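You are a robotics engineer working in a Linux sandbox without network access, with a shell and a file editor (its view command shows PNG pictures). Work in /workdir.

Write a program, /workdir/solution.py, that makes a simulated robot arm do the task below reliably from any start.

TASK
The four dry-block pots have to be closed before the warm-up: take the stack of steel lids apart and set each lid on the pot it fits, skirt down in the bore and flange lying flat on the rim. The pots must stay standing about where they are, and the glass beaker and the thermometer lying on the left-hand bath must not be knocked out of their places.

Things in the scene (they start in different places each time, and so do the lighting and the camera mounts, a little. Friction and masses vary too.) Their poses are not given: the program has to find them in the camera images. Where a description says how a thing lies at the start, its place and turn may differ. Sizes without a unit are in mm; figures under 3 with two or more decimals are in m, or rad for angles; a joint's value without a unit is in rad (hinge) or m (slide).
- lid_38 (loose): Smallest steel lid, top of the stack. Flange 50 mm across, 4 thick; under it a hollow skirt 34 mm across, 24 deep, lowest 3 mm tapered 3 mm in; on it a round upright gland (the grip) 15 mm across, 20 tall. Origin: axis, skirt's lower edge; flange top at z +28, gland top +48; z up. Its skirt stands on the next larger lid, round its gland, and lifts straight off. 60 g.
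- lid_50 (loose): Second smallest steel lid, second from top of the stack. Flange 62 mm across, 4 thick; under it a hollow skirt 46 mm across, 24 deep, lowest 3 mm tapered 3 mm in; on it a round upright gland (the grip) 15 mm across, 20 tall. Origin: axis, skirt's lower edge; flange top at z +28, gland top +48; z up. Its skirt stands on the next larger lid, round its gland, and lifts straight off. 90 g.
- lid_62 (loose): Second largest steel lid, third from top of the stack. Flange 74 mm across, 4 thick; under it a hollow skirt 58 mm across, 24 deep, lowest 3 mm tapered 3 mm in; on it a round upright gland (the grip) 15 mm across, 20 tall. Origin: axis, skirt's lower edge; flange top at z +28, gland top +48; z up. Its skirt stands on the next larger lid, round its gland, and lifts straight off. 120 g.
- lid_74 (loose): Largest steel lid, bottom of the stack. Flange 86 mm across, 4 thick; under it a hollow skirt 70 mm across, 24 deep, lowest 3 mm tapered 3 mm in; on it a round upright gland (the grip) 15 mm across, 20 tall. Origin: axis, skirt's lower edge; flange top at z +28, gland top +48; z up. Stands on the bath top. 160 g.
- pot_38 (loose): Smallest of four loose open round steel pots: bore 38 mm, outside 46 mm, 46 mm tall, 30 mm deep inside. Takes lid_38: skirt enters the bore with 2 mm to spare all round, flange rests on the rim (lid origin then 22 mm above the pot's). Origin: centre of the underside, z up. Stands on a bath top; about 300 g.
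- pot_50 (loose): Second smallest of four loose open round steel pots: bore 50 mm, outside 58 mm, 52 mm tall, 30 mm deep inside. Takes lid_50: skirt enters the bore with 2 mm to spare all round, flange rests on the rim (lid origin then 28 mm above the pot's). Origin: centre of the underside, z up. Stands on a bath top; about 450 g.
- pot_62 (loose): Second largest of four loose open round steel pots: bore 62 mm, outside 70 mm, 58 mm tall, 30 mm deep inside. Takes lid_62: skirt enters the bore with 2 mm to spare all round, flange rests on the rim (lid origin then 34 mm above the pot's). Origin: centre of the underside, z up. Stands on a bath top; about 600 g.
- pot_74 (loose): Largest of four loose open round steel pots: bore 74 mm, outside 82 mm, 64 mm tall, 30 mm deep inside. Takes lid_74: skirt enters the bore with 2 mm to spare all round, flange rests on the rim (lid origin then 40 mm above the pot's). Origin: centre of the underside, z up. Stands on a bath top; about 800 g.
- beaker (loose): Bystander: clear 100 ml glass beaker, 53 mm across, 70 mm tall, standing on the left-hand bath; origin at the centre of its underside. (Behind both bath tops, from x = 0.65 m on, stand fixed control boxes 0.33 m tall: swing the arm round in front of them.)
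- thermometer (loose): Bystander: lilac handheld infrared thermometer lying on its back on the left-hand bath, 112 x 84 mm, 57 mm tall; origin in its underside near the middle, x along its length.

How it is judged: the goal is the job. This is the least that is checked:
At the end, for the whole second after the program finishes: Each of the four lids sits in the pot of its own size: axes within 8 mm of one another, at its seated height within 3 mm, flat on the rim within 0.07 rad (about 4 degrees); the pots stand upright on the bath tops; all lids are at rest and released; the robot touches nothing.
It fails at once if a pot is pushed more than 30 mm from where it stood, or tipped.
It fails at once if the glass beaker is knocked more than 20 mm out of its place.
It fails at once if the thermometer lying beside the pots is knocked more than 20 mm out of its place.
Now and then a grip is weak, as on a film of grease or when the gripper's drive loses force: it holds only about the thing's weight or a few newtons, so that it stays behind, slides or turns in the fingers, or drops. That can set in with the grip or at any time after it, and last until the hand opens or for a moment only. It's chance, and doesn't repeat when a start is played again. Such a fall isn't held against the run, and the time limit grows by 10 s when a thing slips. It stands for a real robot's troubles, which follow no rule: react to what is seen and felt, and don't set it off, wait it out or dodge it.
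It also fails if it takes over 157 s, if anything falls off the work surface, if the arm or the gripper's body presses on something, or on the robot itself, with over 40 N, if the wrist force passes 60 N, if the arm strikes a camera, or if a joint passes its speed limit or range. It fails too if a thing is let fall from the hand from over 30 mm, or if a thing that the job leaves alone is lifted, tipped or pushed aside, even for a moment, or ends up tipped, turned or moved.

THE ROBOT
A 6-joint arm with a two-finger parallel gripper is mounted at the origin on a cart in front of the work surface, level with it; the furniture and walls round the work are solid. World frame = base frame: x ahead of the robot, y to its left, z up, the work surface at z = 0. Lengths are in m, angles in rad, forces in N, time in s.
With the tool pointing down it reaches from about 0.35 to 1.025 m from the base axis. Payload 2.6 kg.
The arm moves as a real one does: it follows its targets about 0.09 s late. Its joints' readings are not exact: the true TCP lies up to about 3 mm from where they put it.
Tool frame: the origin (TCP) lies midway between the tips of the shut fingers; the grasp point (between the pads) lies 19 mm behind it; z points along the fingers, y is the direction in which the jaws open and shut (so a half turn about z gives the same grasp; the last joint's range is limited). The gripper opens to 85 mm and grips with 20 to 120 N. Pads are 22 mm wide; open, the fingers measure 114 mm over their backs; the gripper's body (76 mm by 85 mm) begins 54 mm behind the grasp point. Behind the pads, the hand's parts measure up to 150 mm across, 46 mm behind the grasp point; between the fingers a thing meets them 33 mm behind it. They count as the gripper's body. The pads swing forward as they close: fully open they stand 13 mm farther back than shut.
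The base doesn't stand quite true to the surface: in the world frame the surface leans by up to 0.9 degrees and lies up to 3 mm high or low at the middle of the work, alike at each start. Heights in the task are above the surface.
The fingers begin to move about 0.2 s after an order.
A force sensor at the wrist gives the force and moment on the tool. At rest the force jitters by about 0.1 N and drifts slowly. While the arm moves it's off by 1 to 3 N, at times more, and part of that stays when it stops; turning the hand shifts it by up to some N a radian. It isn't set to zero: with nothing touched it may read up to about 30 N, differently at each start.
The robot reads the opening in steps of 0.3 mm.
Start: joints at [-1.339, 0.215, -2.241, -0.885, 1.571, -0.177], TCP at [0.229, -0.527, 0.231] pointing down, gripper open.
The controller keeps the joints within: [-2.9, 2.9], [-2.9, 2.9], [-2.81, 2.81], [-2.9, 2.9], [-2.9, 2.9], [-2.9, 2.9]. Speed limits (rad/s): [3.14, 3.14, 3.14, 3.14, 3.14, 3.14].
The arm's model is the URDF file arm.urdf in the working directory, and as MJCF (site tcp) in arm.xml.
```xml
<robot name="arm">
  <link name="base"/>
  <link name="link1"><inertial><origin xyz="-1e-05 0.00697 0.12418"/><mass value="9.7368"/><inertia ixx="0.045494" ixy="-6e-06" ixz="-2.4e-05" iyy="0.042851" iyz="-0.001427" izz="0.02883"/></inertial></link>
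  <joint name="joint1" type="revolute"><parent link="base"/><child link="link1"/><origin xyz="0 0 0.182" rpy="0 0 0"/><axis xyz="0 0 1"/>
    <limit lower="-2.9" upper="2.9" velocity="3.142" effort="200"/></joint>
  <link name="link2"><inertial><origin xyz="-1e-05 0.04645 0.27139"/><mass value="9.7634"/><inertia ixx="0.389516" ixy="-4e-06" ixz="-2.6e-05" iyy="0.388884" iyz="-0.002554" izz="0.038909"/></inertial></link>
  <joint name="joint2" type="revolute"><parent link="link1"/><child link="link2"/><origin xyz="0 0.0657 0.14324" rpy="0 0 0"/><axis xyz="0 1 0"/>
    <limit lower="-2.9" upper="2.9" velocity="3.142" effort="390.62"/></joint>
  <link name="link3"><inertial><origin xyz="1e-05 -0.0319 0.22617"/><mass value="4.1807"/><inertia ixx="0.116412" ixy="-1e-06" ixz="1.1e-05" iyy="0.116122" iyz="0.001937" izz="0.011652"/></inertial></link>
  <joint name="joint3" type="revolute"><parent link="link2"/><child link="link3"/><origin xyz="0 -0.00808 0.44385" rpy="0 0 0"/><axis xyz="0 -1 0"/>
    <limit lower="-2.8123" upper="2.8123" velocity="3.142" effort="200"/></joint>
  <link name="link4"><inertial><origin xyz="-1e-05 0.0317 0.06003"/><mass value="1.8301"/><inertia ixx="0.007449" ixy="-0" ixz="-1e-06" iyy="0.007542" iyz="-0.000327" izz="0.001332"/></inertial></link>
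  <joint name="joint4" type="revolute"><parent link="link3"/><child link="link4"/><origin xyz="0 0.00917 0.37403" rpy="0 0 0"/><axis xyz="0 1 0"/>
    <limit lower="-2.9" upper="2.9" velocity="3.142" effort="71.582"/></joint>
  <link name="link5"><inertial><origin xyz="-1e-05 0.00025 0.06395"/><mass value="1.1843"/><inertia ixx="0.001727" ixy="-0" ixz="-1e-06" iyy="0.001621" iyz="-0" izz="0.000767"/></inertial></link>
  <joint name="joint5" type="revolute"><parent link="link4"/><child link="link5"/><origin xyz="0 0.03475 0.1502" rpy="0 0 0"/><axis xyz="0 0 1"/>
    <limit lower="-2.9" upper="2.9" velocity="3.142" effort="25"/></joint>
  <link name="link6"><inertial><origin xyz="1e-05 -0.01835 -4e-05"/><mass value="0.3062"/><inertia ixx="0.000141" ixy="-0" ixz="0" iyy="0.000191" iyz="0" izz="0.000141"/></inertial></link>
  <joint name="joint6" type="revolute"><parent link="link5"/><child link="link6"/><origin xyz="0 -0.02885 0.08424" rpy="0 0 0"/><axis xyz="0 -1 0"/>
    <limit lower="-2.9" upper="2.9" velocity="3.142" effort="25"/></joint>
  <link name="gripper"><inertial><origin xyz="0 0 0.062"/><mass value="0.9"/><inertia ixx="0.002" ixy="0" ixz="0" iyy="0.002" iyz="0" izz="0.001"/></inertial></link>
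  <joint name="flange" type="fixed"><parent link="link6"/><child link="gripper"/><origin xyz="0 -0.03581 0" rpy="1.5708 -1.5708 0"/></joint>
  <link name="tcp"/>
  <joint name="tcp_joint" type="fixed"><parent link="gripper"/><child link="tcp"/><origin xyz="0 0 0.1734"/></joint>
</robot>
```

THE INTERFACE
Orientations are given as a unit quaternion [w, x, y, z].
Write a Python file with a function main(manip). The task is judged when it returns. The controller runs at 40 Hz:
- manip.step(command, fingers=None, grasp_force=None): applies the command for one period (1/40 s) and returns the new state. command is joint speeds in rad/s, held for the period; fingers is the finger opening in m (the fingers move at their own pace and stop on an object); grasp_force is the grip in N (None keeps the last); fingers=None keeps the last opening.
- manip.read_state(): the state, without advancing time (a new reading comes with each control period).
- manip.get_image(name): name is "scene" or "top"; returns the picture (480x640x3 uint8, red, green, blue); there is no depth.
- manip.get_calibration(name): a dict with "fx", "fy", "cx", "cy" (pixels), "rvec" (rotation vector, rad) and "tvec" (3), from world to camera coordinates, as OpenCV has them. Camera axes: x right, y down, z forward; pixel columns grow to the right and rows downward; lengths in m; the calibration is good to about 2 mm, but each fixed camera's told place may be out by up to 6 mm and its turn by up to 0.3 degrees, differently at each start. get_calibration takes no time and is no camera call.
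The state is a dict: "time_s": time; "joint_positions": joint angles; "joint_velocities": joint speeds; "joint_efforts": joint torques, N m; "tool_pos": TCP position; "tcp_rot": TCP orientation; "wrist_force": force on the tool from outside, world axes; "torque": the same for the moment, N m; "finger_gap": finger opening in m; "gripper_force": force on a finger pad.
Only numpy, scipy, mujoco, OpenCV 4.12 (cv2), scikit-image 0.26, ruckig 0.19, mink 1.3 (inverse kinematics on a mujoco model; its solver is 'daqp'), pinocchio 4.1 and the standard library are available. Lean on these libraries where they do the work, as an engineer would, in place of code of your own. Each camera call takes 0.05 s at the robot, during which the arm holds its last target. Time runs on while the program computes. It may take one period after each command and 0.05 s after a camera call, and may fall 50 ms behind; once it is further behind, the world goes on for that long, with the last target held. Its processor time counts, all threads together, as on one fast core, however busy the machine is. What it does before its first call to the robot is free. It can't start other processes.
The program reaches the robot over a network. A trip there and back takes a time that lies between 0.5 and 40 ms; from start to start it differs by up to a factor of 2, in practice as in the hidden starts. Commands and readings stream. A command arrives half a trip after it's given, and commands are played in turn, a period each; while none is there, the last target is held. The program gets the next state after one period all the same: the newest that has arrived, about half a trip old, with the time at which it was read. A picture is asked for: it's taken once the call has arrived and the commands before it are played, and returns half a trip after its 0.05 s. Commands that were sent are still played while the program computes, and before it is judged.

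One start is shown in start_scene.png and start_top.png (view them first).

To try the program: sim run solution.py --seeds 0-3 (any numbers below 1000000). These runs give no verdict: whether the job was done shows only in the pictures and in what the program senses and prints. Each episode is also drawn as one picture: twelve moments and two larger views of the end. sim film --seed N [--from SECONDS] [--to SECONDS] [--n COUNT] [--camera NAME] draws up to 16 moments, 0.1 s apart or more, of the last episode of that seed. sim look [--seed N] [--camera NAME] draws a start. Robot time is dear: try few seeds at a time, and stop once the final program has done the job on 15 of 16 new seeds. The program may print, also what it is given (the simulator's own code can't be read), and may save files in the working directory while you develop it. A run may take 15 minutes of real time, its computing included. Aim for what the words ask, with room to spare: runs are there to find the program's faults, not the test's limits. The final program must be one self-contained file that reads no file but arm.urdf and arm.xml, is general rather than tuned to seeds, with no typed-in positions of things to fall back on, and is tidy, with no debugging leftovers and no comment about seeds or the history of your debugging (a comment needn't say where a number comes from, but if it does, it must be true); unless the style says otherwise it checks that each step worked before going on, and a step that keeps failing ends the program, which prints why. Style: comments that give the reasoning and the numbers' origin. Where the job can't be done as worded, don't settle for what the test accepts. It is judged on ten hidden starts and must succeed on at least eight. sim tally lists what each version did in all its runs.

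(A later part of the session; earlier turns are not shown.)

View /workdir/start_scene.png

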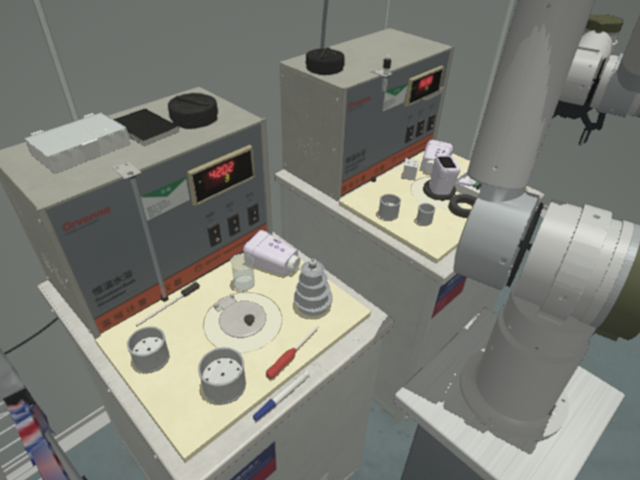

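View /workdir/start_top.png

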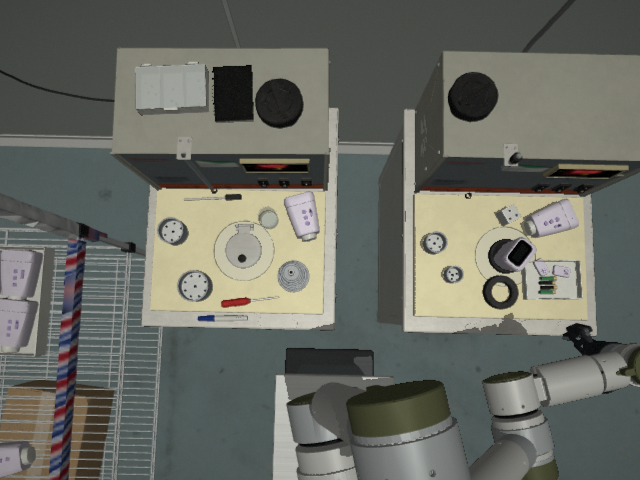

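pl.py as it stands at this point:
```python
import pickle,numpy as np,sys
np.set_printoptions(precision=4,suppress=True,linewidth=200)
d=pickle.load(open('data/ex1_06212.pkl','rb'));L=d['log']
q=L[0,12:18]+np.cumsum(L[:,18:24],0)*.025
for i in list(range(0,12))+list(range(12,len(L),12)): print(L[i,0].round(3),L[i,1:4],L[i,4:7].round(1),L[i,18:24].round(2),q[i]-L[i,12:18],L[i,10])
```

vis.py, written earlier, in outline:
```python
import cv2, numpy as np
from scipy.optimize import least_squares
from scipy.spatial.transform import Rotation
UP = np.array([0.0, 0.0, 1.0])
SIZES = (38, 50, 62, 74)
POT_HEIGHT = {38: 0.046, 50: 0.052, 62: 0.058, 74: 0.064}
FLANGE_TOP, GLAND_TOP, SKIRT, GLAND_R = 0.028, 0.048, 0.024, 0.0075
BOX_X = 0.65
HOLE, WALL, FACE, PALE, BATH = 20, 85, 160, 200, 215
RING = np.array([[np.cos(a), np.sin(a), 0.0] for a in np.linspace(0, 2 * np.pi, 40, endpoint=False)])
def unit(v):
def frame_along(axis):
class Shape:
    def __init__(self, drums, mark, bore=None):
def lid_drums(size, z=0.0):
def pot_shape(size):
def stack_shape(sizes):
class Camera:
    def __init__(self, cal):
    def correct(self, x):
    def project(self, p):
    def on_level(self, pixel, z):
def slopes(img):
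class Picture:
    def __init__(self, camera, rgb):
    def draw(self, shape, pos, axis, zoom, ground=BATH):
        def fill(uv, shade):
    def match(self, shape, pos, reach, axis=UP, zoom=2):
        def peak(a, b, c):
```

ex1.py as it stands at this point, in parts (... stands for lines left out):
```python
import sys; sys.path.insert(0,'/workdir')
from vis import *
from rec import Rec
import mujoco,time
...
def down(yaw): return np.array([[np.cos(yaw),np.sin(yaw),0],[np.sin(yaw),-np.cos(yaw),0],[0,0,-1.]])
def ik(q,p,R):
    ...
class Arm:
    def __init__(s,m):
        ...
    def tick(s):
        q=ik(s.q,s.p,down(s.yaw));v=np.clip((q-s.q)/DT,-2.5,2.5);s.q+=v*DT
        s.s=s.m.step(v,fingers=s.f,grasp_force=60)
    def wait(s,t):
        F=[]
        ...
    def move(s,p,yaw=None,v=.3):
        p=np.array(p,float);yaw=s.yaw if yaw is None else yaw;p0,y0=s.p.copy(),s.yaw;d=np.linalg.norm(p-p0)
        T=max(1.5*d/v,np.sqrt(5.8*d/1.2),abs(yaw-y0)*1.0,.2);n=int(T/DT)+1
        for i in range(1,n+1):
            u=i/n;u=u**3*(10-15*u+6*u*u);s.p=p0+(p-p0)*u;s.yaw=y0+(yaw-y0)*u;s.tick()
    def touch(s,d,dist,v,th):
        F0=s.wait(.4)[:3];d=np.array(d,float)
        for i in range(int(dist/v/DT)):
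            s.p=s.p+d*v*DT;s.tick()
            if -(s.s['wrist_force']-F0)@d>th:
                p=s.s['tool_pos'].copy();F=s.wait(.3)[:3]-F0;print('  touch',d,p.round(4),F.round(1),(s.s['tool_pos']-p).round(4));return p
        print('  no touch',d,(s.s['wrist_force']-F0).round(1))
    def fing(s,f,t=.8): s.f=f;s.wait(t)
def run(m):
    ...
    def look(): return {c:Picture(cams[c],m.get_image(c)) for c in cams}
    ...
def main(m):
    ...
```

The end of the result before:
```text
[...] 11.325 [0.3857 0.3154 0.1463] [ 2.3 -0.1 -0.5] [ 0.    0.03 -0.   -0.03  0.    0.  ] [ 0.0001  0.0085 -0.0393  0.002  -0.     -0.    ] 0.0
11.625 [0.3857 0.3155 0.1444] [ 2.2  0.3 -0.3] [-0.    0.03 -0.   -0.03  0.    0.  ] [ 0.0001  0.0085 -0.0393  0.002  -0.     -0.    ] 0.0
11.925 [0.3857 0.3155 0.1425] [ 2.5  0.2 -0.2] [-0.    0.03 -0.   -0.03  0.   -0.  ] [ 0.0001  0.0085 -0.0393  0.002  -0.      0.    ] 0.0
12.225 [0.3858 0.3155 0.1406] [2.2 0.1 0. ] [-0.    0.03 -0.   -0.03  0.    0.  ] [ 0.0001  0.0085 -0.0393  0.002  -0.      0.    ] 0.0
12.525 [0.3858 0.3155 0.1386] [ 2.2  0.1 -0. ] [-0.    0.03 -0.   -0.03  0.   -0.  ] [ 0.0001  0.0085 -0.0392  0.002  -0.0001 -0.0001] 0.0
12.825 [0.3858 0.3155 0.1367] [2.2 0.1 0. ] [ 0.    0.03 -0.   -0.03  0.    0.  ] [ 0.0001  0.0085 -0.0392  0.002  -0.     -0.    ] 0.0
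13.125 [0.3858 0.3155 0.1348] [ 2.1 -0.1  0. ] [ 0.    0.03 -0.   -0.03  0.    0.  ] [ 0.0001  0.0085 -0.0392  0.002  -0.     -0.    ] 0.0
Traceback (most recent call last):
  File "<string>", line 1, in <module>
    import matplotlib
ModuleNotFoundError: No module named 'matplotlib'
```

```bash
cd /workdir; python - <<'E'
s=open('ex1.py').read()
s=s.replace("s.f=None\n","s.f=None;s.hist=[s.q.copy()]*5;s.trim=np.zeros(6);s.k=3.\n")
s=s.replace("""q=ik(s.q,s.p,down(s.yaw));v=np.clip((q-s.q)/DT,-2.5,2.5);s.q+=v*DT
""","""q=ik(s.q,s.p,down(s.yaw));v=np.clip((q-s.q)/DT,-2.5,2.5);s.q+=v*DT
        e=s.hist[-5]-s.s['joint_positions'];s.hist.append(s.q.copy())
        if np.abs(s.hist[-1]-s.hist[-6]).max()<.02: v=v+s.k*np.clip(e,-.01,.01)
""")
s=s.replace("s.p=p0+(p-p0)*u;","s.p=p0+(p-p0)*u;r=np.hypot(*s.p[:2]);s.p[:2]*=(r+.01*np.logaddexp(0,(.375-r)/.01))/r;")
s=s.replace("F0=s.wait(.4)[:3];d=np.array(d,float)","F0=s.wait(.4)[:3];d=np.array(d,float);s.k=0")
s=s.replace("s.p.copy(),s.yaw;d=","s.p.copy(),s.yaw;s.k=3.;d=")
open('ex1.py','w').write(s)
E
time sim run ex1.py --seeds 3
```

```text
seed 3: ran (152.38 s, 2.64 s of it while the program computed)
  peaks (forces smoothed over 0.04 s; joint_speed as a share of its limit): {'wrist_N': 36.85, 'joint_speed': 0.79}
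  printed:
    {38: array([ 4.64939777e-01,  4.41993676e-01, -8.32667268e-17]), 50: array([ 4.56306752e-01,  1.46081720e-01, -7.63278329e-17]), 62: array([ 3.96847030e-01, -2.96203349e-01, -7.63278329e-17]), 74: array([ 5.84815341e-01, -3.25266946e-01, -6.93889390e-17]), 'stack': array([3.62687606e-01, 3.03543153e-01, 2.77555756e-17])} 3.780110783
    2.5417
    err [-0.00085866 -0.00027805 -0.00032082]
      touch [ 0.  0. -1.] [0.3632 0.3037 0.1298] [-0.7 -0.4  6.2] [ 0.0003  0.0002 -0.0003]
    gap 0.012402
    off [0.00040922 0.00412724 0.        ] 0.15643225610256195 z -0.0021987822009115476
    38 lid [0.3626 0.3035 0.12  ] 0.15643225610256195
     gap 0.012402 [-1.6  -1.75  9.6  -0.29  0.41  0.01] [ 0.04 -0.27 -0.66 -0.   -0.02  0.  ]
      no touch [ 0.  0. -1.] [-0.1  0.1  0.1]
      touch [1. 0. 0.] [0.4689 0.4461 0.0609] [-0.7  0.4  0.2] [ 0.0003 -0.0001 -0.0001]
      no touch [-1.  0.  0.] [-0.2  0.1  0.2]
      touch [0. 1. 0.] [0.4663 0.4485 0.0583] [ 1.1 -1.  -0.2] [-0.0001  0.0004 -0.    ]
      touch [ 0. -1.  0.] [0.4667 0.444  0.0622] [-0.2  0.9 -0.2] [ 0.     -0.0003  0.    ]
      no touch [1. 0. 0.] [-0.5  0.  -0.3]
      no touch [-1.  0.  0.] [0.1 0.5 0.4]
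     centre [0.4657 0.4469 0.0617] vs [ 0.4653  0.4461 -0.    ]
      touch [ 0.  0. -1.] [0.4664 0.4445 0.0549] [-1.8 -2.   7.6] [ 0.0004  0.0003 -0.    ]
    t 55.3417
    50 lid [0.3581 0.3055 0.092 ] 0.13759979605674744
     gap 0.012402 [-2.370e+00 -1.380e+00  1.193e+01 -2.800e-01  5.200e-01  1.000e-02] [-0.08 -0.03 -0.44  0.   -0.01  0.  ]
      no touch [ 0.  0. -1.] [-0.2  0.2 -0.3]
      touch [1. 0. 0.] [0.4578 0.151  0.0666] [-0.4 -0.4 -0.1] [ 0.0003  0.0001 -0.0001]
      touch [-1.  0.  0.] [0.4544 0.1496 0.0664] [1.2 0.2 0.1] [-0.0003 -0.0001  0.0001]
      touch [0. 1. 0.] [0.4537 0.1547 0.0661] [-0.2 -1.   0.1] [ 0.0002  0.0004 -0.0002]
      no touch [ 0. -1.  0.] [ 0.5  0.  -0.1]
      touch [1. 0. 0.] [0.4586 0.1522 0.0661] [-1.   0.3 -0.1] [ 0.0003  0.0001 -0.    ]
      no touch [-1.  0.  0.] [ 0.4 -0.  -0.2]
     centre [0.455  0.1497 0.0649] vs [ 0.4567  0.1502 -0.    ]
      touch [ 0.  0. -1.] [0.4564 0.1512 0.0588] [-2.  -0.   9.7] [ 0.0006  0.0001 -0.    ]
    t 86.65
    62 lid [0.3619 0.3078 0.064 ] 0.38363388180732727
     gap 0.012402 [-3.58 -1.87 16.38 -0.36  0.79 -0.  ] [ 0.02  0.28 -1.59  0.01 -0.01 -0.01]
      no touch [ 0.  0. -1.] [-0.9 -0.6  0.6]
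      no touch [1. 0. 0.] [-0.7  1.1  0.4]
      no touch [-1.  0.  0.] [-0.  -0.2  0.1]
      touch [0. 1. 0.] [ 0.3994 -0.2898  0.0716] [ 0.5 -0.7 -0.7] [-0.0007  0.0011 -0.0002]
      touch [ 0. -1.  0.] [ 0.3966 -0.2919  0.0716] [ 0.1  0.7 -0.3] [ 0.0001 -0.0018  0.0003]
      no touch [1. 0. 0.] [-0.6  1.2  0.1]
      no touch [-1.  0.  0.] [ 0.5  0.  -0. ]
     centre [ 0.3972 -0.2898  0.0732] vs [ 0.3973 -0.2921 -0.    ]
      touch [ 0.  0. -1.] [ 0.3979 -0.2874  0.0623] [-1.4  2.4  9.9] [ 0.0004 -0.0003 -0.    ]
    t 120.3083
    74 lid [0.3636 0.3078 0.036 ] 0.5635343790054321
     gap 0.012084 [-5.70e+00 -3.65e+00  2.64e+01 -6.70e-01  1.15e+00  2.00e-02] [ 0.85  0.02 -4.58  0.04 -0.13 -0.  ]
      no touch [ 0.  0. -1.] [-0.1  0.3 -0.6]
      touch [1. 0. 0.] [ 0.5862 -0.3213  0.0794] [-1.6  0.3  0.2] [ 0.0004  0.0001 -0.    ]
      touch [-1.  0.  0.] [ 0.5855 -0.3201  0.0783] [ 1.3  0.  -0.4] [-0.0016 -0.0005 -0.0008]
      touch [0. 1. 0.] [ 0.5891 -0.3197  0.0786] [ 0.9 -1.   0. ] [-0.0001  0.0004 -0.0001]
      touch [ 0. -1.  0.] [ 0.587  -0.3219  0.0783] [1.  1.8 0.2] [-0.0003 -0.0005 -0.    ]
      touch [1. 0. 0.] [ 0.5909 -0.3167  0.0777] [-1.2  1.   0.8] [ 0.0004  0.0001 -0.0002]
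      no touch [-1.  0.  0.] [-0.  -0.8  0.5]
     centre [ 0.5874 -0.3202  0.0787] vs [ 0.5852 -0.3211 -0.    ]
      touch [ 0.  0. -1.] [ 0.5888 -0.3178  0.0726] [-2.4  2.5  8.3] [ 0.0005 -0.0001 -0.0001]
    t 150.9417
    saved ex1_06212
seed 3 drawn, picture: /workdir/pics/film_14_3.png
1 run

real	5m43.832s
user	0m0.051s
sys	0m0.009s
```

View /workdir/pics/film_14_3.png

```bash
cd /workdir; cat > pl.py <<'E'
import pickle,numpy as np,sys,cv2
def plot(t,series,W=1800,H=170):
    rows=[]
    for name,ys in series:
        im=np.full((H,W,3),255,np.uint8);ys=np.atleast_2d(ys.T);lo,hi=ys.min(),ys.max()+1e-9
        for k in range(int(t[0])+1,int(t[-1])+1):
            x=int((k-t[0])/(t[-1]-t[0])*W);cv2.line(im,(x,0),(x,H),(225,225,225));cv2.putText(im,str(k),(x,H-3),0,.35,(0,0,0))
        for y,c in zip(ys,[(0,0,220),(0,160,0),(220,0,0),(0,0,0),(200,0,200),(0,200,200)]):
            cv2.polylines(im,[np.c_[(t-t[0])/(t[-1]-t[0])*W,H-5-(y-lo)/(hi-lo)*(H-10)].astype(np.int32)],False,c)
        cv2.putText(im,'%s %.4g..%.4g'%(name,lo,hi),(5,14),0,.5,(0,0,0));cv2.line(im,(0,H-1),(W,H-1),(0,0,0));rows.append(im)
    return np.vstack(rows)
if __name__=='__main__':
    d=pickle.load(open(sys.argv[1],'rb'));L=d['log'];out=[]
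    for a,b in zip(sys.argv[2::2],sys.argv[3::2]):
        l=L[(L[:,0]>float(a))&(L[:,0]<float(b))];m=np.median(l,0)
        out.append(plot(l[:,0],[('xy mm',np.clip((l[:,1:3]-m[1:3])*1e3,-12,12)),('z',l[:,3]*1e3),('F',np.clip(l[:,4:7]-m[4:7],-12,12)),('M',np.clip(l[:,7:10]-m[7:10],-.5,.5)),('gap,gf',np.c_[l[:,10]*1e3,l[:,11]])]))
    cv2.imwrite('m.png',np.vstack(out))
E
python pl.py data/ex1_06212.pkl 7 20 32 52
```

View /workdir/m.png

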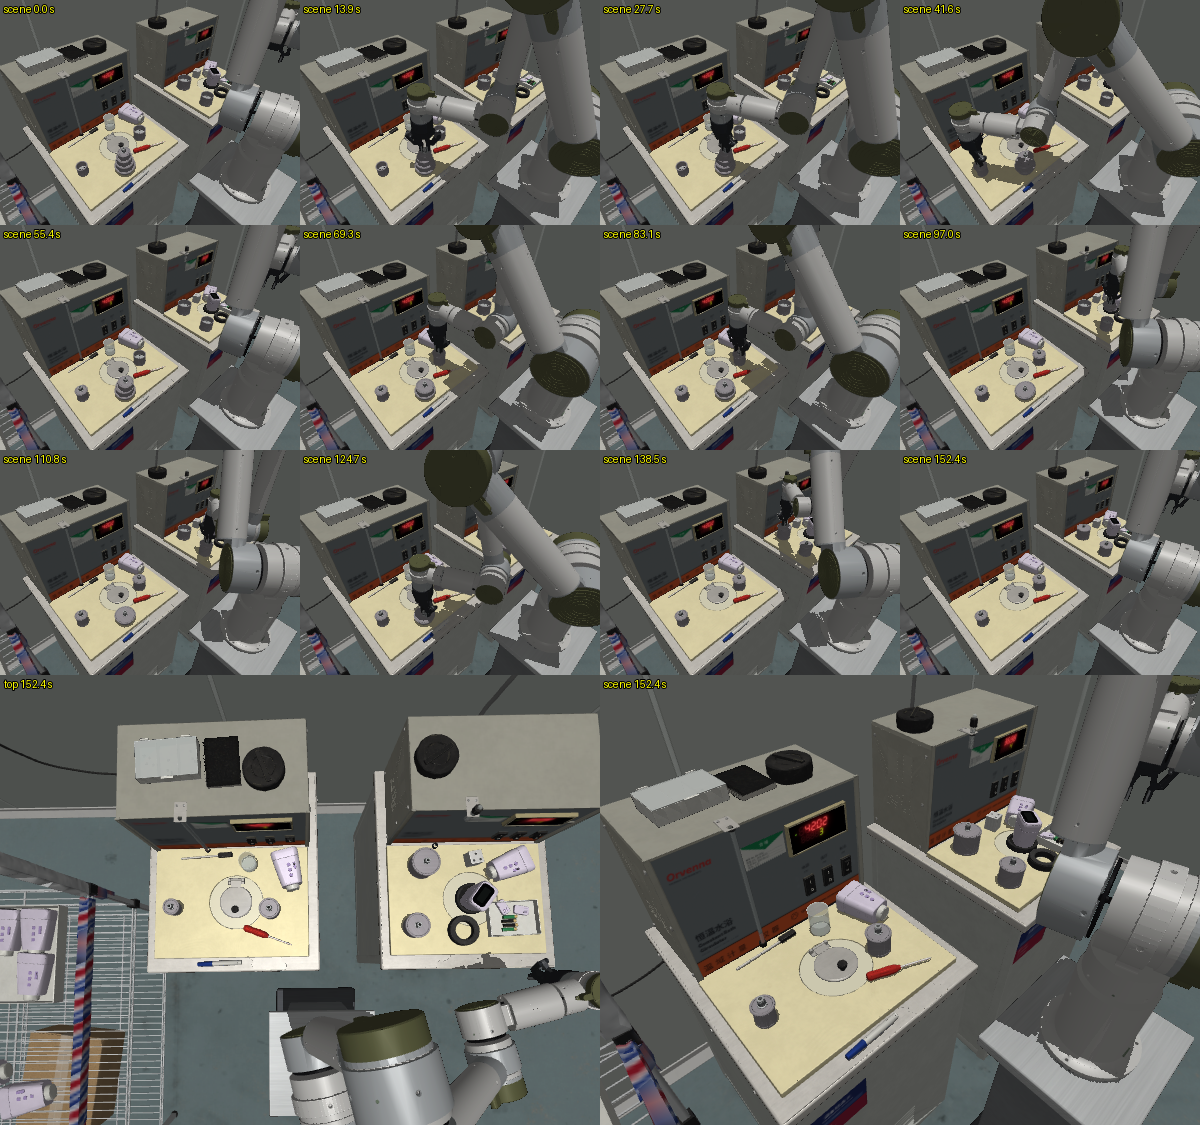

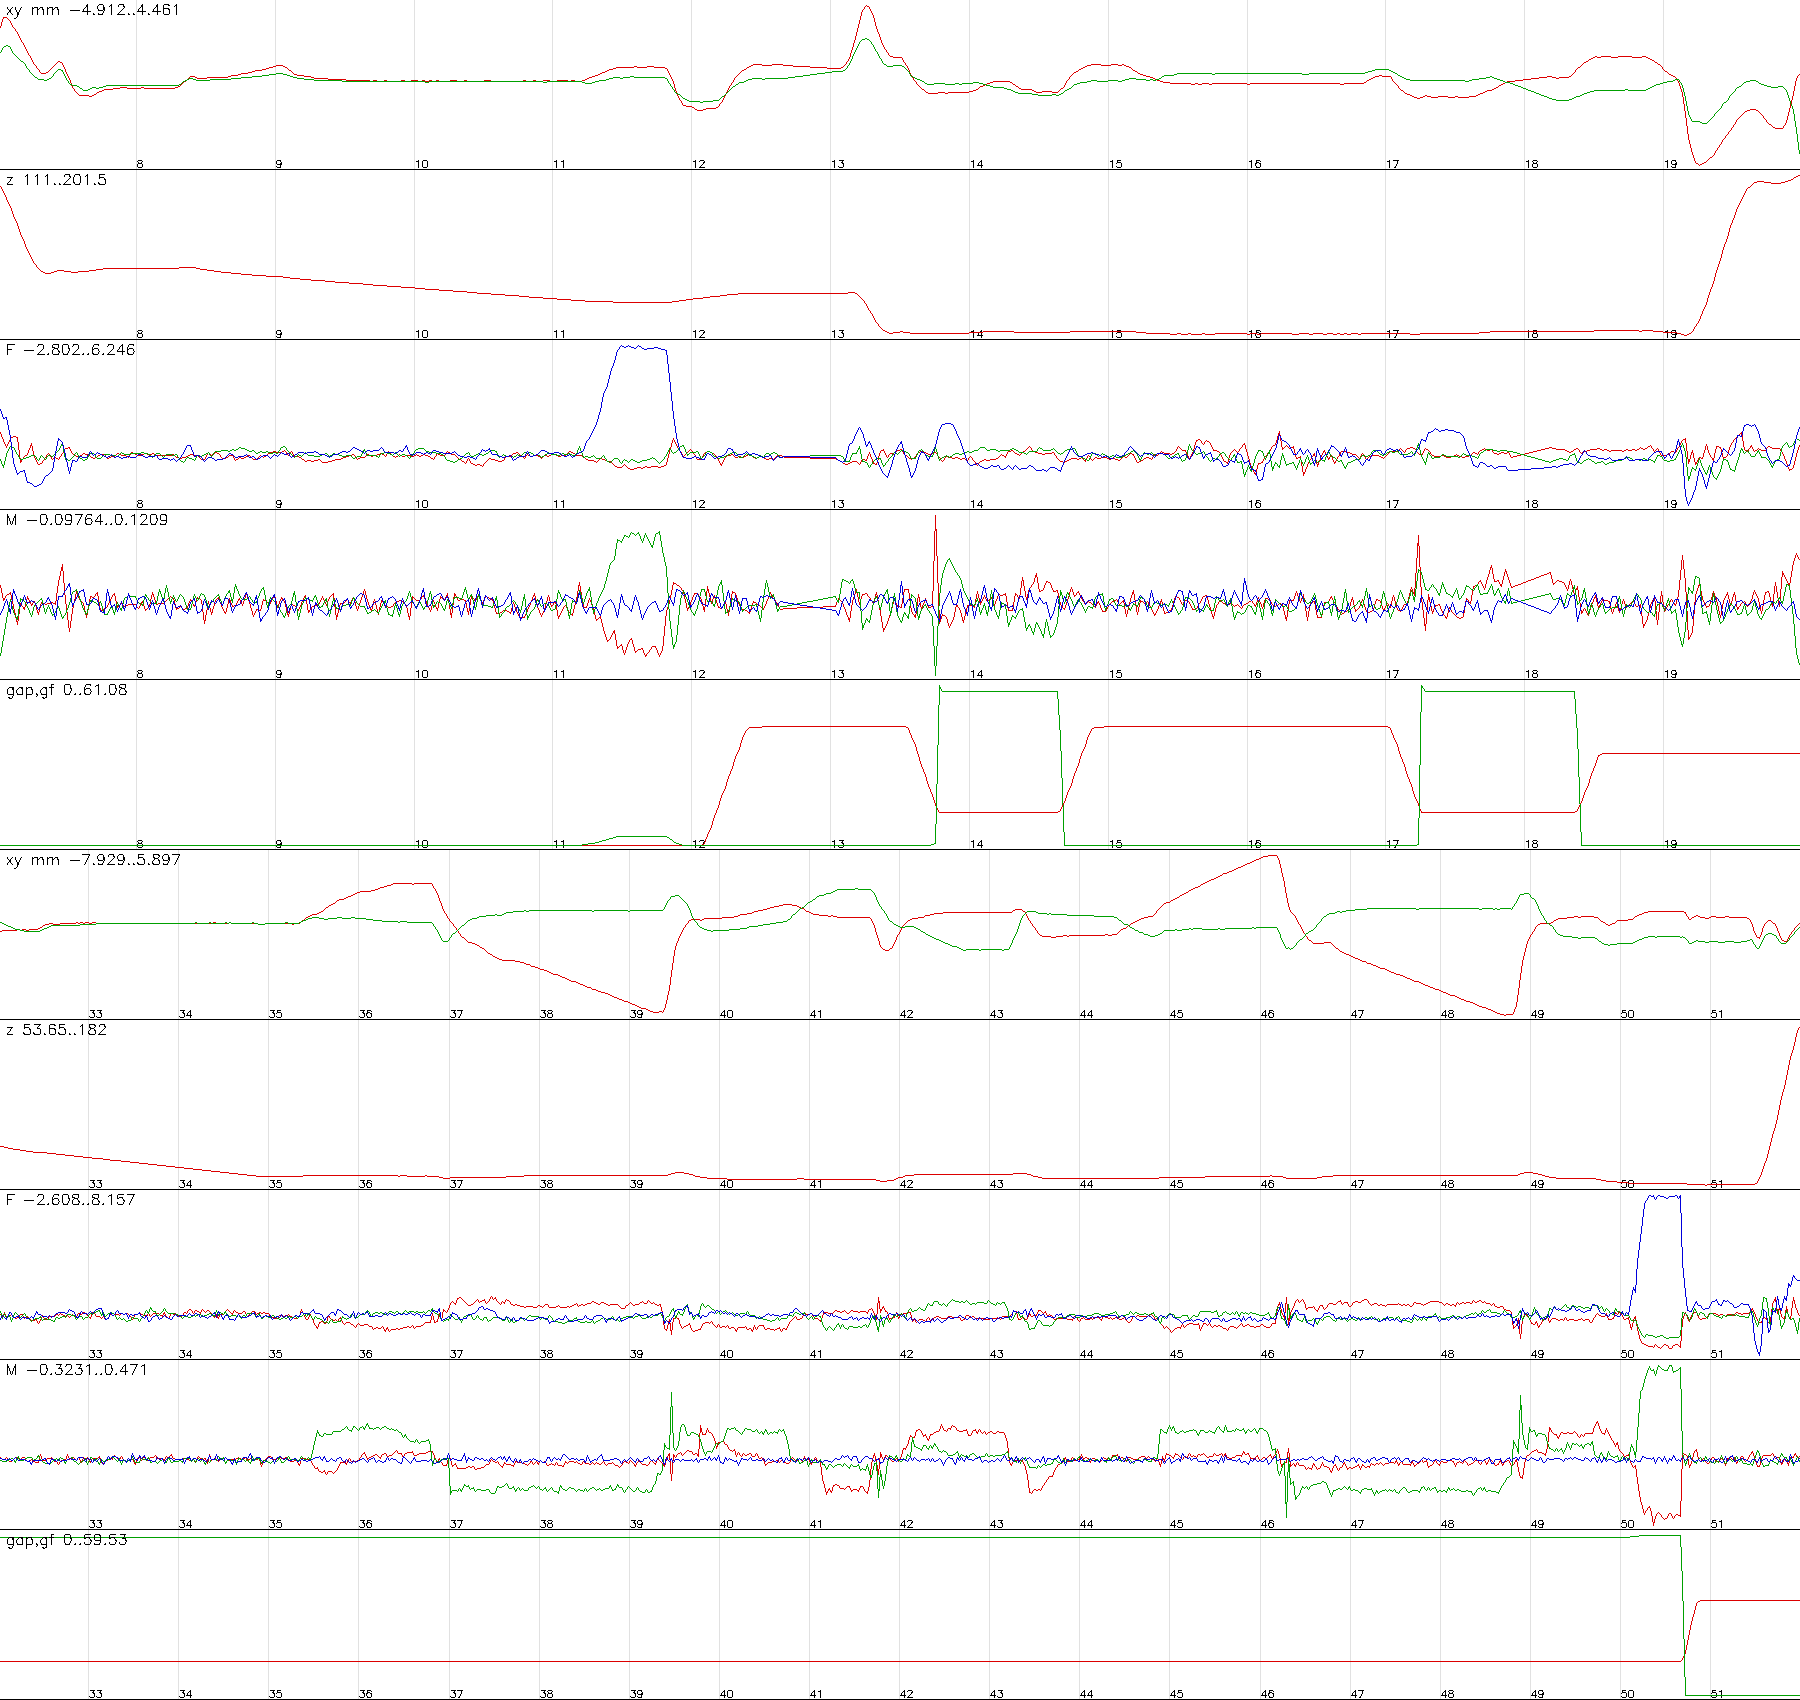

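```bash
cd /workdir; cat > id.py <<'E'
import pickle,numpy as np,mujoco,cv2
from pl import plot
np.set_printoptions(precision=5,suppress=True,linewidth=200)
d=pickle.load(open('data/ex1_06212.pkl','rb'));L=d['log']
t=L[:,0];q=L[:,12:18];u=q[0]+np.cumsum(L[:,18:24],0)*.025
M=mujoco.MjModel.from_xml_path('arm.xml');D=mujoco.MjData(M);G=[]
for x in q: D.qpos[:]=x;mujoco.mj_forward(M,D);G.append(D.qfrc_bias.copy())
G=np.array(G);v=np.gradient(q,axis=0)/.025;a=np.gradient(v,axis=0)/.025
for j in range(6):
    ok=(np.abs(v[:,j])>.008)&(np.gradient(t)<.03)
    if ok.sum()<50: continue
    A=np.c_[np.ones(len(t)),np.sign(v[:,j]),v[:,j],a[:,j],G[:,j],np.sign(v[:,j])*np.abs(G[:,j])]
    e=u[:,j]-q[:,j];c=np.linalg.lstsq(A[ok],e[ok],rcond=None)[0];print(j,c,np.std(e[ok]-A[ok]@c),G[:,j].min(),G[:,j].max())
    ok&=np.abs(v[:,j])<.08
    c=np.linalg.lstsq(A[ok],e[ok],rcond=None)[0];print('  slow',c,np.std(e[ok]-A[ok]@c))
s=(t>122)&(t<140)
cv2.imwrite('m.png',plot(t[s],[('e%d'%j,np.c_[np.clip((u-q-.1*v)[s,j],-.015,.015),np.clip(v[s,j]/10,-.003,.003)]) for j in (0,1,2,3)]+[('z',L[s,3]),('F',L[s,4:7])],H=200))
row=[]
from vis import *
for n,st,im in d['img']:
    if n=='scene' and st['finger_gap']<.02:
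        o=Camera(d['cal'][n]).project(st['tool_pos']).round().astype(int)-40
        row.append(cv2.resize(im[o[1]:o[1]+80,o[0]:o[0]+80,::-1],(360,360),interpolation=cv2.INTER_CUBIC))
for n,st,im in d['img']:
    if n=='top' and st['tool_pos'][1]<-.5:
        o=Camera(d['cal'][n]).project(np.array([.362,.304,.05])).round().astype(int)-25
        row.append(cv2.resize(im[o[1]:o[1]+50,o[0]:o[0]+50,::-1],(360,360),interpolation=cv2.INTER_CUBIC))
print(len(row));row+=[row[0]*0]*5
cv2.imwrite('m2.png',np.vstack([np.hstack(row[i:i+5]) for i in(0,5,10)]))
E
python id.py
```

View /workdir/m.png

View /workdir/m2.png

```text
0 [0.0005  0.00112 0.09656 0.00465 0.      0.     ] 0.0015171041595592137 0.0 0.0
  slow [0.00012 0.00098 0.11171 0.00499 0.      0.     ] 0.0014433082407007453
1 [ 0.01288  0.00509  0.0928   0.00514  0.00018 -0.00006] 0.0031532349355853488 -56.491259463266665 -7.651106024037636
  slow [ 0.00938  0.00282  0.12837  0.00607  0.0001  -0.00004] 0.002825215856174061
2 [-0.00103  0.00072  0.09471  0.00463  0.0001   0.00012] 0.0025305826039313064 0.13855610993225298 22.076447271030265
  slow [-0.00057 -0.00005  0.12809  0.00553  0.00005  0.00009] 0.0024851999142619565
3 [-0.69634 -0.16894  0.09908  0.00348 -0.11059  0.02683] 0.00231576069475727 -6.36039415122486 -6.311063271903691
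  slow [-0.96055 -0.02647  0.11626  0.00517 -0.15231  0.00428] 0.0020506708377828926
4 [ 0.00016  0.00079  0.06597 -0.00021 -0.77478 -0.13683] 0.0009197824775343487 -0.006396711389709098 0.00563217054681775
  slow [ 0.00016  0.00079  0.06597 -0.00021 -0.77478 -0.13683] 0.0009197824775343487
5 [   0.00009    0.00101    0.09671    0.00353   89.08059 -495.87773] 0.0011659615273781746 -2.052887475480908e-06 1.991857919953627e-06
  slow [  -0.00006    0.00091    0.09273    0.00378 -338.56463  443.72786] 0.00115083353729747
15
```

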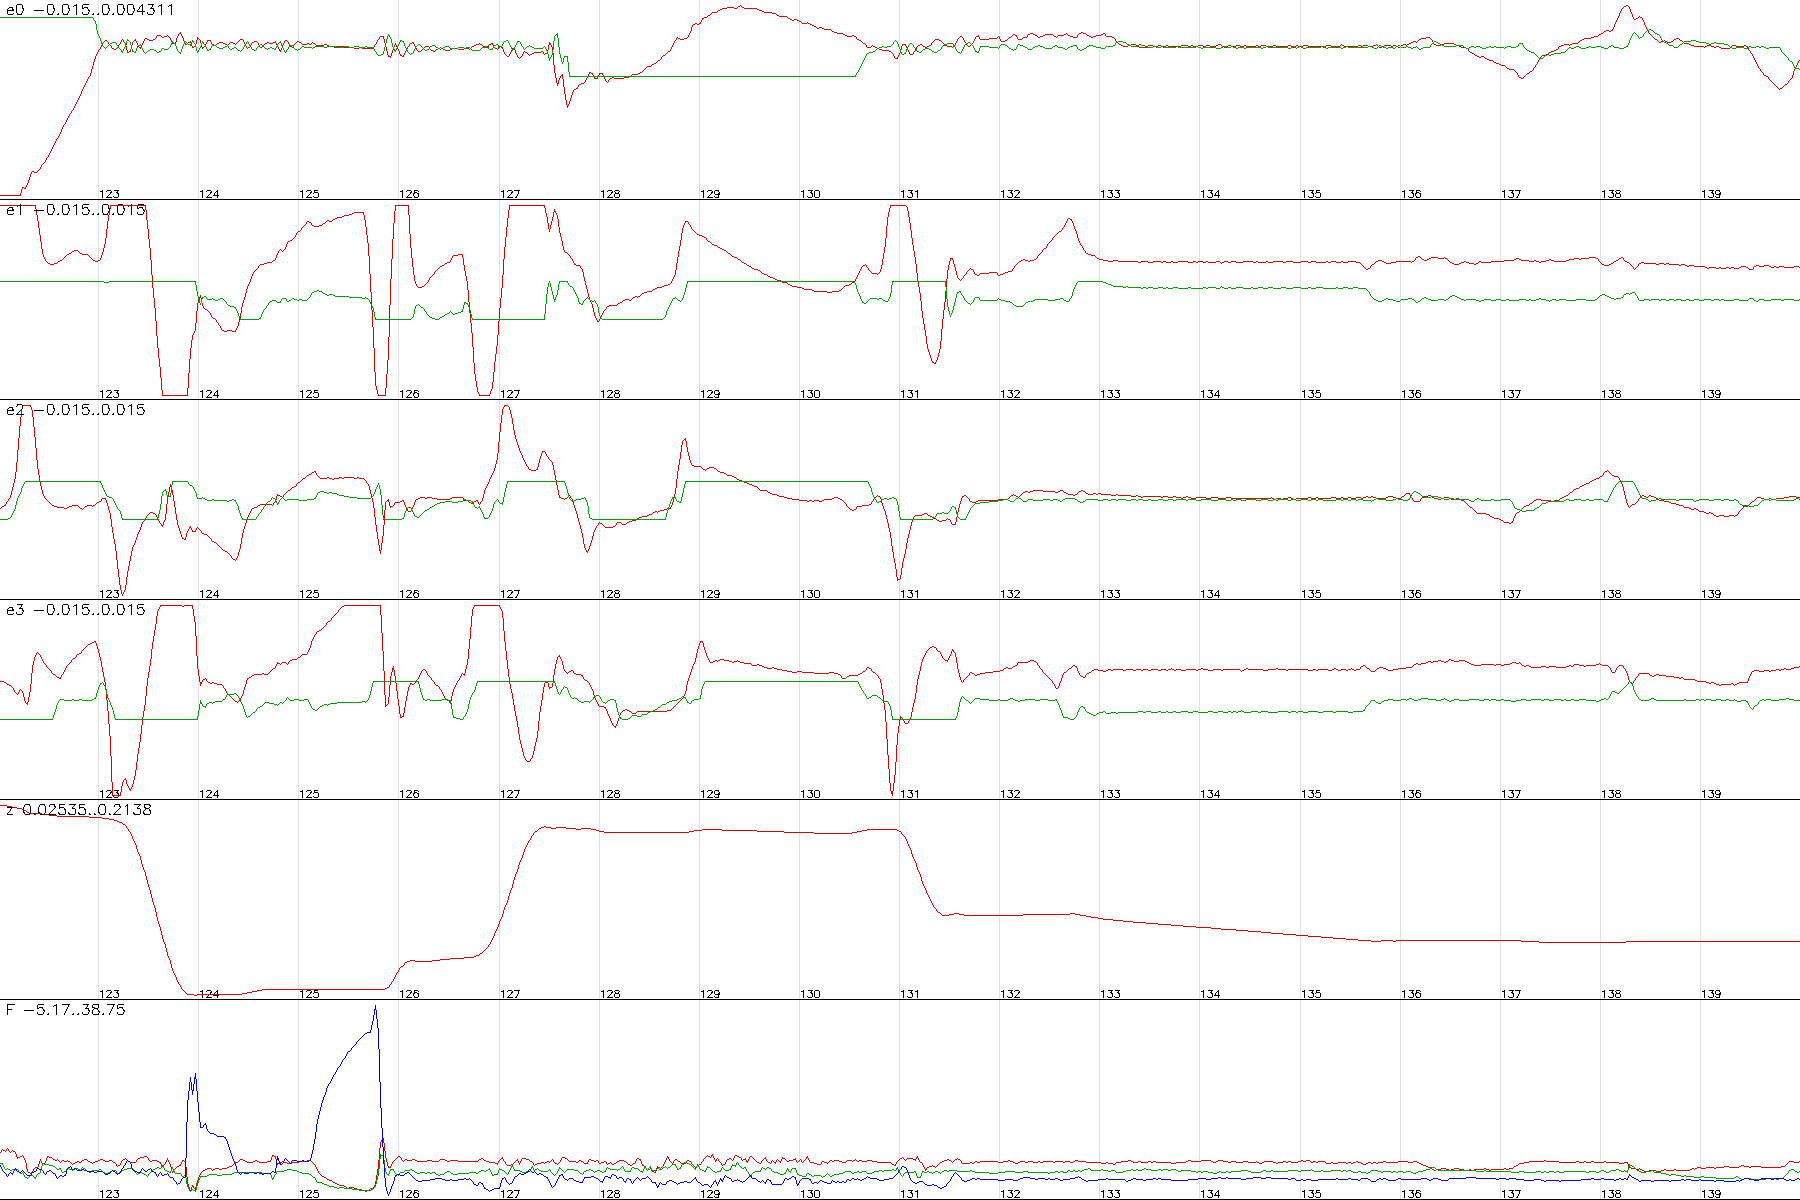

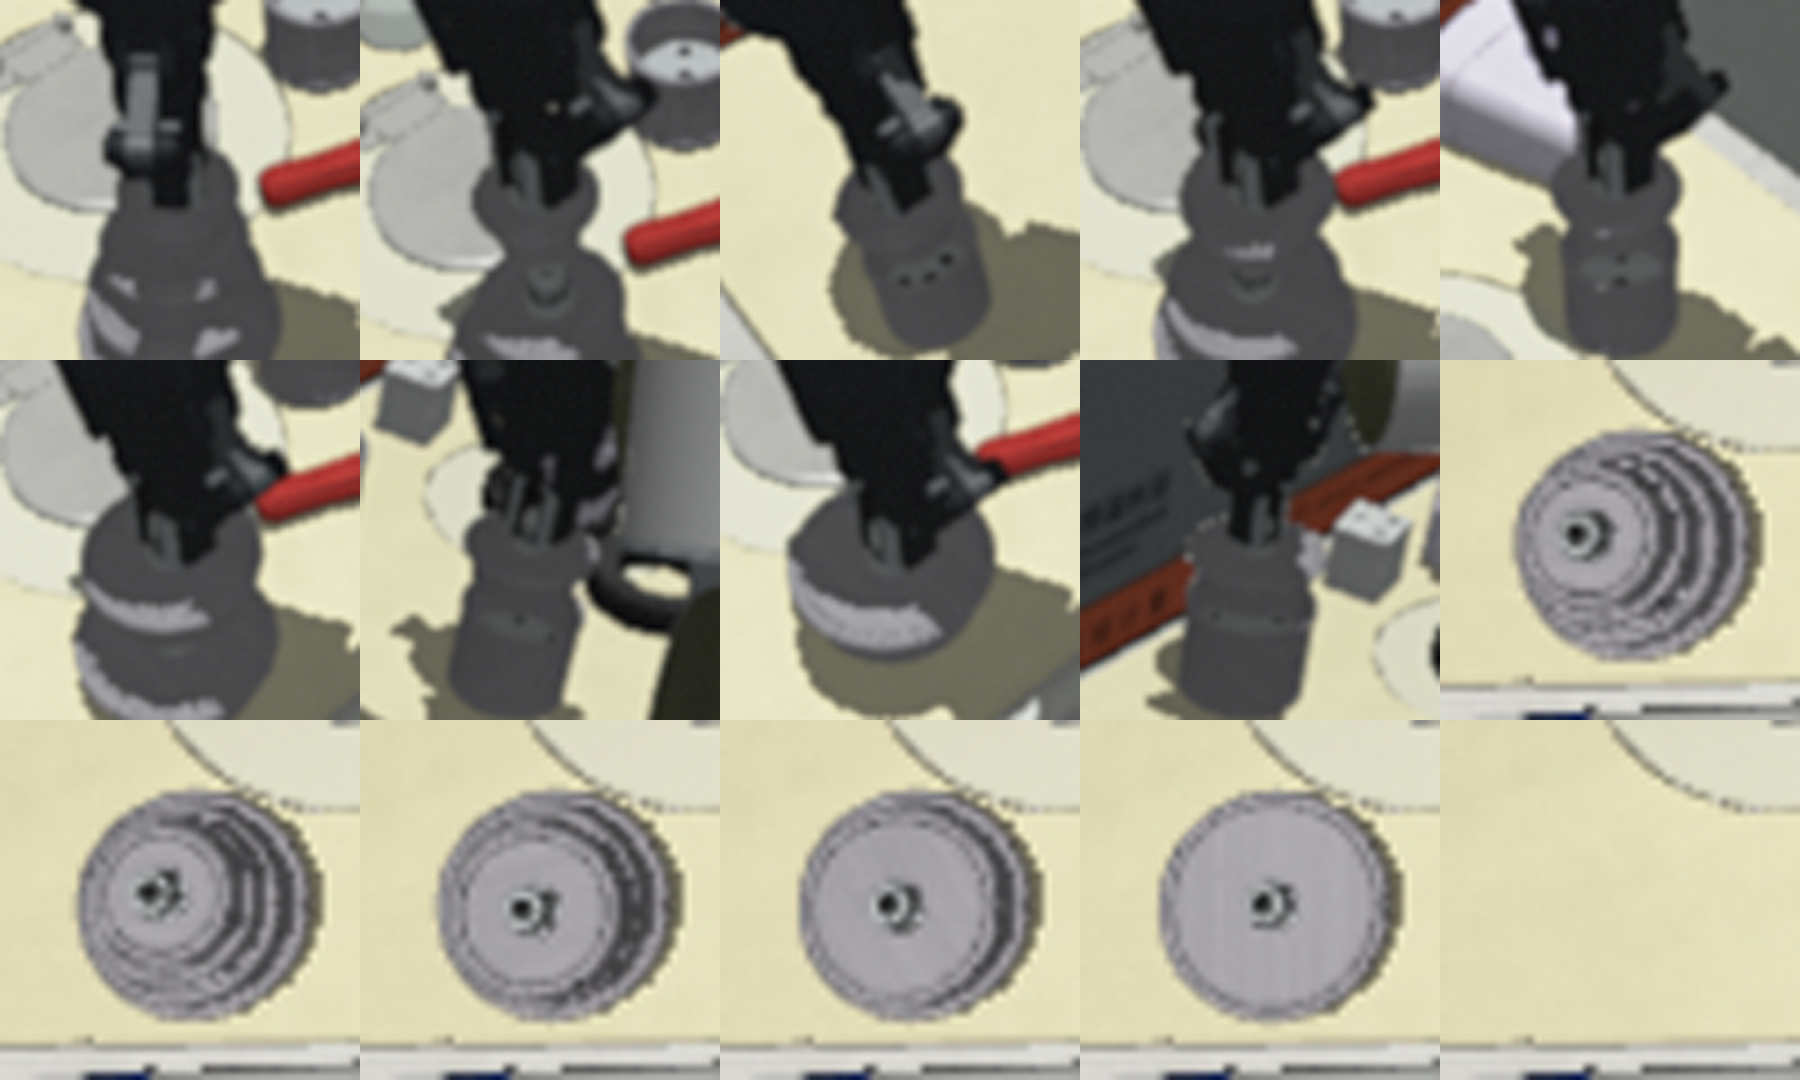

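```bash
cd /workdir; cat > t2.py <<'E'
import vis
from vis import *
import pickle,cProfile
np.set_printoptions(precision=4,suppress=True,linewidth=200)
S={0:(.399,-.268),1:(.505,-.268),2:(.434,.138),3:(.363,.304),4:(.376,-.334),5:(.441,.421),6:(.41,.112),7:(.399,.434),8:(.364,.271),9:(.426,-.305),10:(.398,.348),11:(.427,.084)}
gl=Shape(lid_drums(38)[2:],.048)
Picture.draw.__defaults__=(FACE,)
for i,s in S.items():
    d=pickle.load(open(f'data/s{i}.pkl','rb'));c=Camera(d['top_cal']);out=[]
    for k in (0,1):
        P=Picture(c,d['top'][k]);sc,px=P.match(gl,np.array([*s,.084]),4)
        out.append((round(sc,2),(c.on_level(px,.132)[:2]-s)*1e3))
    g=cv2.resize(cv2.cvtColor(d['top'][0],7).astype('f4'),None,fx=8,fy=8,interpolation=cv2.INTER_CUBIC);o=((px+.5)*8).astype(int)-16
    w=cv2.GaussianBlur(g,(0,0),4)[o[1]:o[1]+32,o[0]:o[0]+32];m=(o+cv2.minMaxLoc(w)[2]+.5)/8-.5
    sc2,px2=P.match(Shape(lid_drums(38),.048),np.array([*s,.084]),4)
    print(i,out,'dark-vs-template px',(m-px).round(2),'lid',round(sc2,2),(px2-px).round(2))
d=pickle.load(open('data/s3.pkl','rb'))
ims=[]
for cn in('top','scene'):
    c=Camera(d[cn+'_cal']);o=c.project(np.array([.49,-.44,.07])).astype(int)-45
    im=cv2.resize(d[cn][0][o[1]:o[1]+90,o[0]:o[0]+90,::-1],(900,900),interpolation=cv2.INTER_CUBIC)
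    for z in(0,.1,.125,.15):
        u=(c.project(np.array([.478,-.45,z])+.04*RING)-o+.5)*10;cv2.polylines(im,[u.astype(np.int32)],True,(0,0,255))
    ims.append(im)
cv2.imwrite('m.png',np.hstack(ims))
L=pickle.load(open('data/ex1_06212.pkl','rb'))['log'];l=L[(L[:,0]>35)&(L[:,0]<50)]
print('lever',np.polyfit(l[:,8],l[:,4],1),np.polyfit(l[:,7],l[:,5],1))
P=Picture(Camera(d['top_cal']),d['top'][0])
cProfile.run('candidates(P,stack_shape(SIZES));candidates(P,pot_shape(62))',sort='tottime')
E
python t2.py | head -32
```

View /workdir/m.png

```text
0 [(0.63, array([-2.4948, -0.9596])), (0.63, array([-2.494 , -0.9566]))] dark-vs-template px [-0.32  0.05] lid 0.61 [-0.02  0.02]
1 [(0.7, array([-0.9978, -1.2547])), (0.7, array([-0.9902, -1.2842]))] dark-vs-template px [-0.3  -0.12] lid 0.64 [-0.05  0.04]
2 [(0.6, array([0.5791, 0.5312])), (0.6, array([0.556, 0.555]))] dark-vs-template px [-0.05 -0.02] lid 0.58 [0.02 0.02]
3 [(0.67, array([-1.1801,  0.2951])), (0.67, array([-1.1913,  0.2876]))] dark-vs-template px [-0.04 -0.11] lid 0.66 [ 0.06 -0.  ]
4 [(0.7, array([-0.3891, -1.899 ])), (0.7, array([-0.3846, -1.8853]))] dark-vs-template px [-0.39 -0.11] lid 0.65 [-0.07 -0.02]
5 [(0.66, array([0.8825, 1.3382])), (0.66, array([0.8833, 1.3593]))] dark-vs-template px [ 0.2  -0.02] lid 0.65 [0.08 0.02]
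6 [(0.54, array([-0.4207,  1.013 ])), (0.55, array([-0.3974,  1.0464]))] dark-vs-template px [ 0.   -0.09] lid 0.54 [0.02 0.03]
7 [(0.73, array([-0.2506,  0.816 ])), (0.73, array([-0.2481,  0.805 ]))] dark-vs-template px [ 0.08 -0.1 ] lid 0.66 [0.1  0.02]
8 [(0.58, array([-0.6097, -0.7914])), (0.59, array([-0.6085, -0.7987]))] dark-vs-template px [-0.04 -0.04] lid 0.58 [-0.04  0.03]
9 [(0.66, array([-1.1258, -1.1979])), (0.65, array([-1.114, -1.185]))] dark-vs-template px [-0.34 -0.1 ] lid 0.6 [-0.04  0.04]
10 [(0.57, array([-1.4413, -0.8243])), (0.57, array([-1.4351, -0.8344]))] dark-vs-template px [0.24 0.09] lid 0.53 [-0.01 -0.02]
11 [(0.62, array([ 0.3285, -0.5306])), (0.63, array([ 0.3382, -0.4936]))] dark-vs-template px [-0.07 -0.04] lid 0.61 [0.01 0.02]
lever [-5.1872  2.3499] [ 5.0355 -0.041 ]
         120672 function calls in 1.775 seconds

   Ordered by: internal time

   ncalls  tottime  percall  cumtime  percall filename:lineno(function)
      228    1.238    0.005    1.238    0.005 {matchTemplate}
     4366    0.067    0.000    0.133    0.000 vis.py:76(fill)
     4602    0.066    0.000    0.066    0.000 vis.py:47(project)
     1282    0.034    0.000    0.034    0.000 {method 'reduce' of 'numpy.ufunc' objects}
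      236    0.034    0.000    1.757    0.007 vis.py:94(match)
     4366    0.032    0.000    0.094    0.000 vis.py:69(<lambda>)
     4366    0.032    0.000    0.032    0.000 {fillConvexPoly}
     4366    0.028    0.000    0.028    0.000 {convexHull}
      236    0.027    0.000    0.419    0.002 vis.py:66(draw)
      472    0.018    0.000    0.057    0.000 numeric.py:1556(cross)
     2832    0.015    0.000    0.022    0.000 numeric.py:1420(normalize_axis_tuple)
      118    0.013    0.000    0.013    0.000 {intersectConvexConvex}
      691    0.012    0.000    0.032    0.000 _linalg.py:2623(norm)
     2006    0.011    0.000    0.022    0.000 shape_base.py:220(vstack)
Exception ignored on flushing sys.stdout:
BrokenPipeError: [Errno 32] Broken pipe
```

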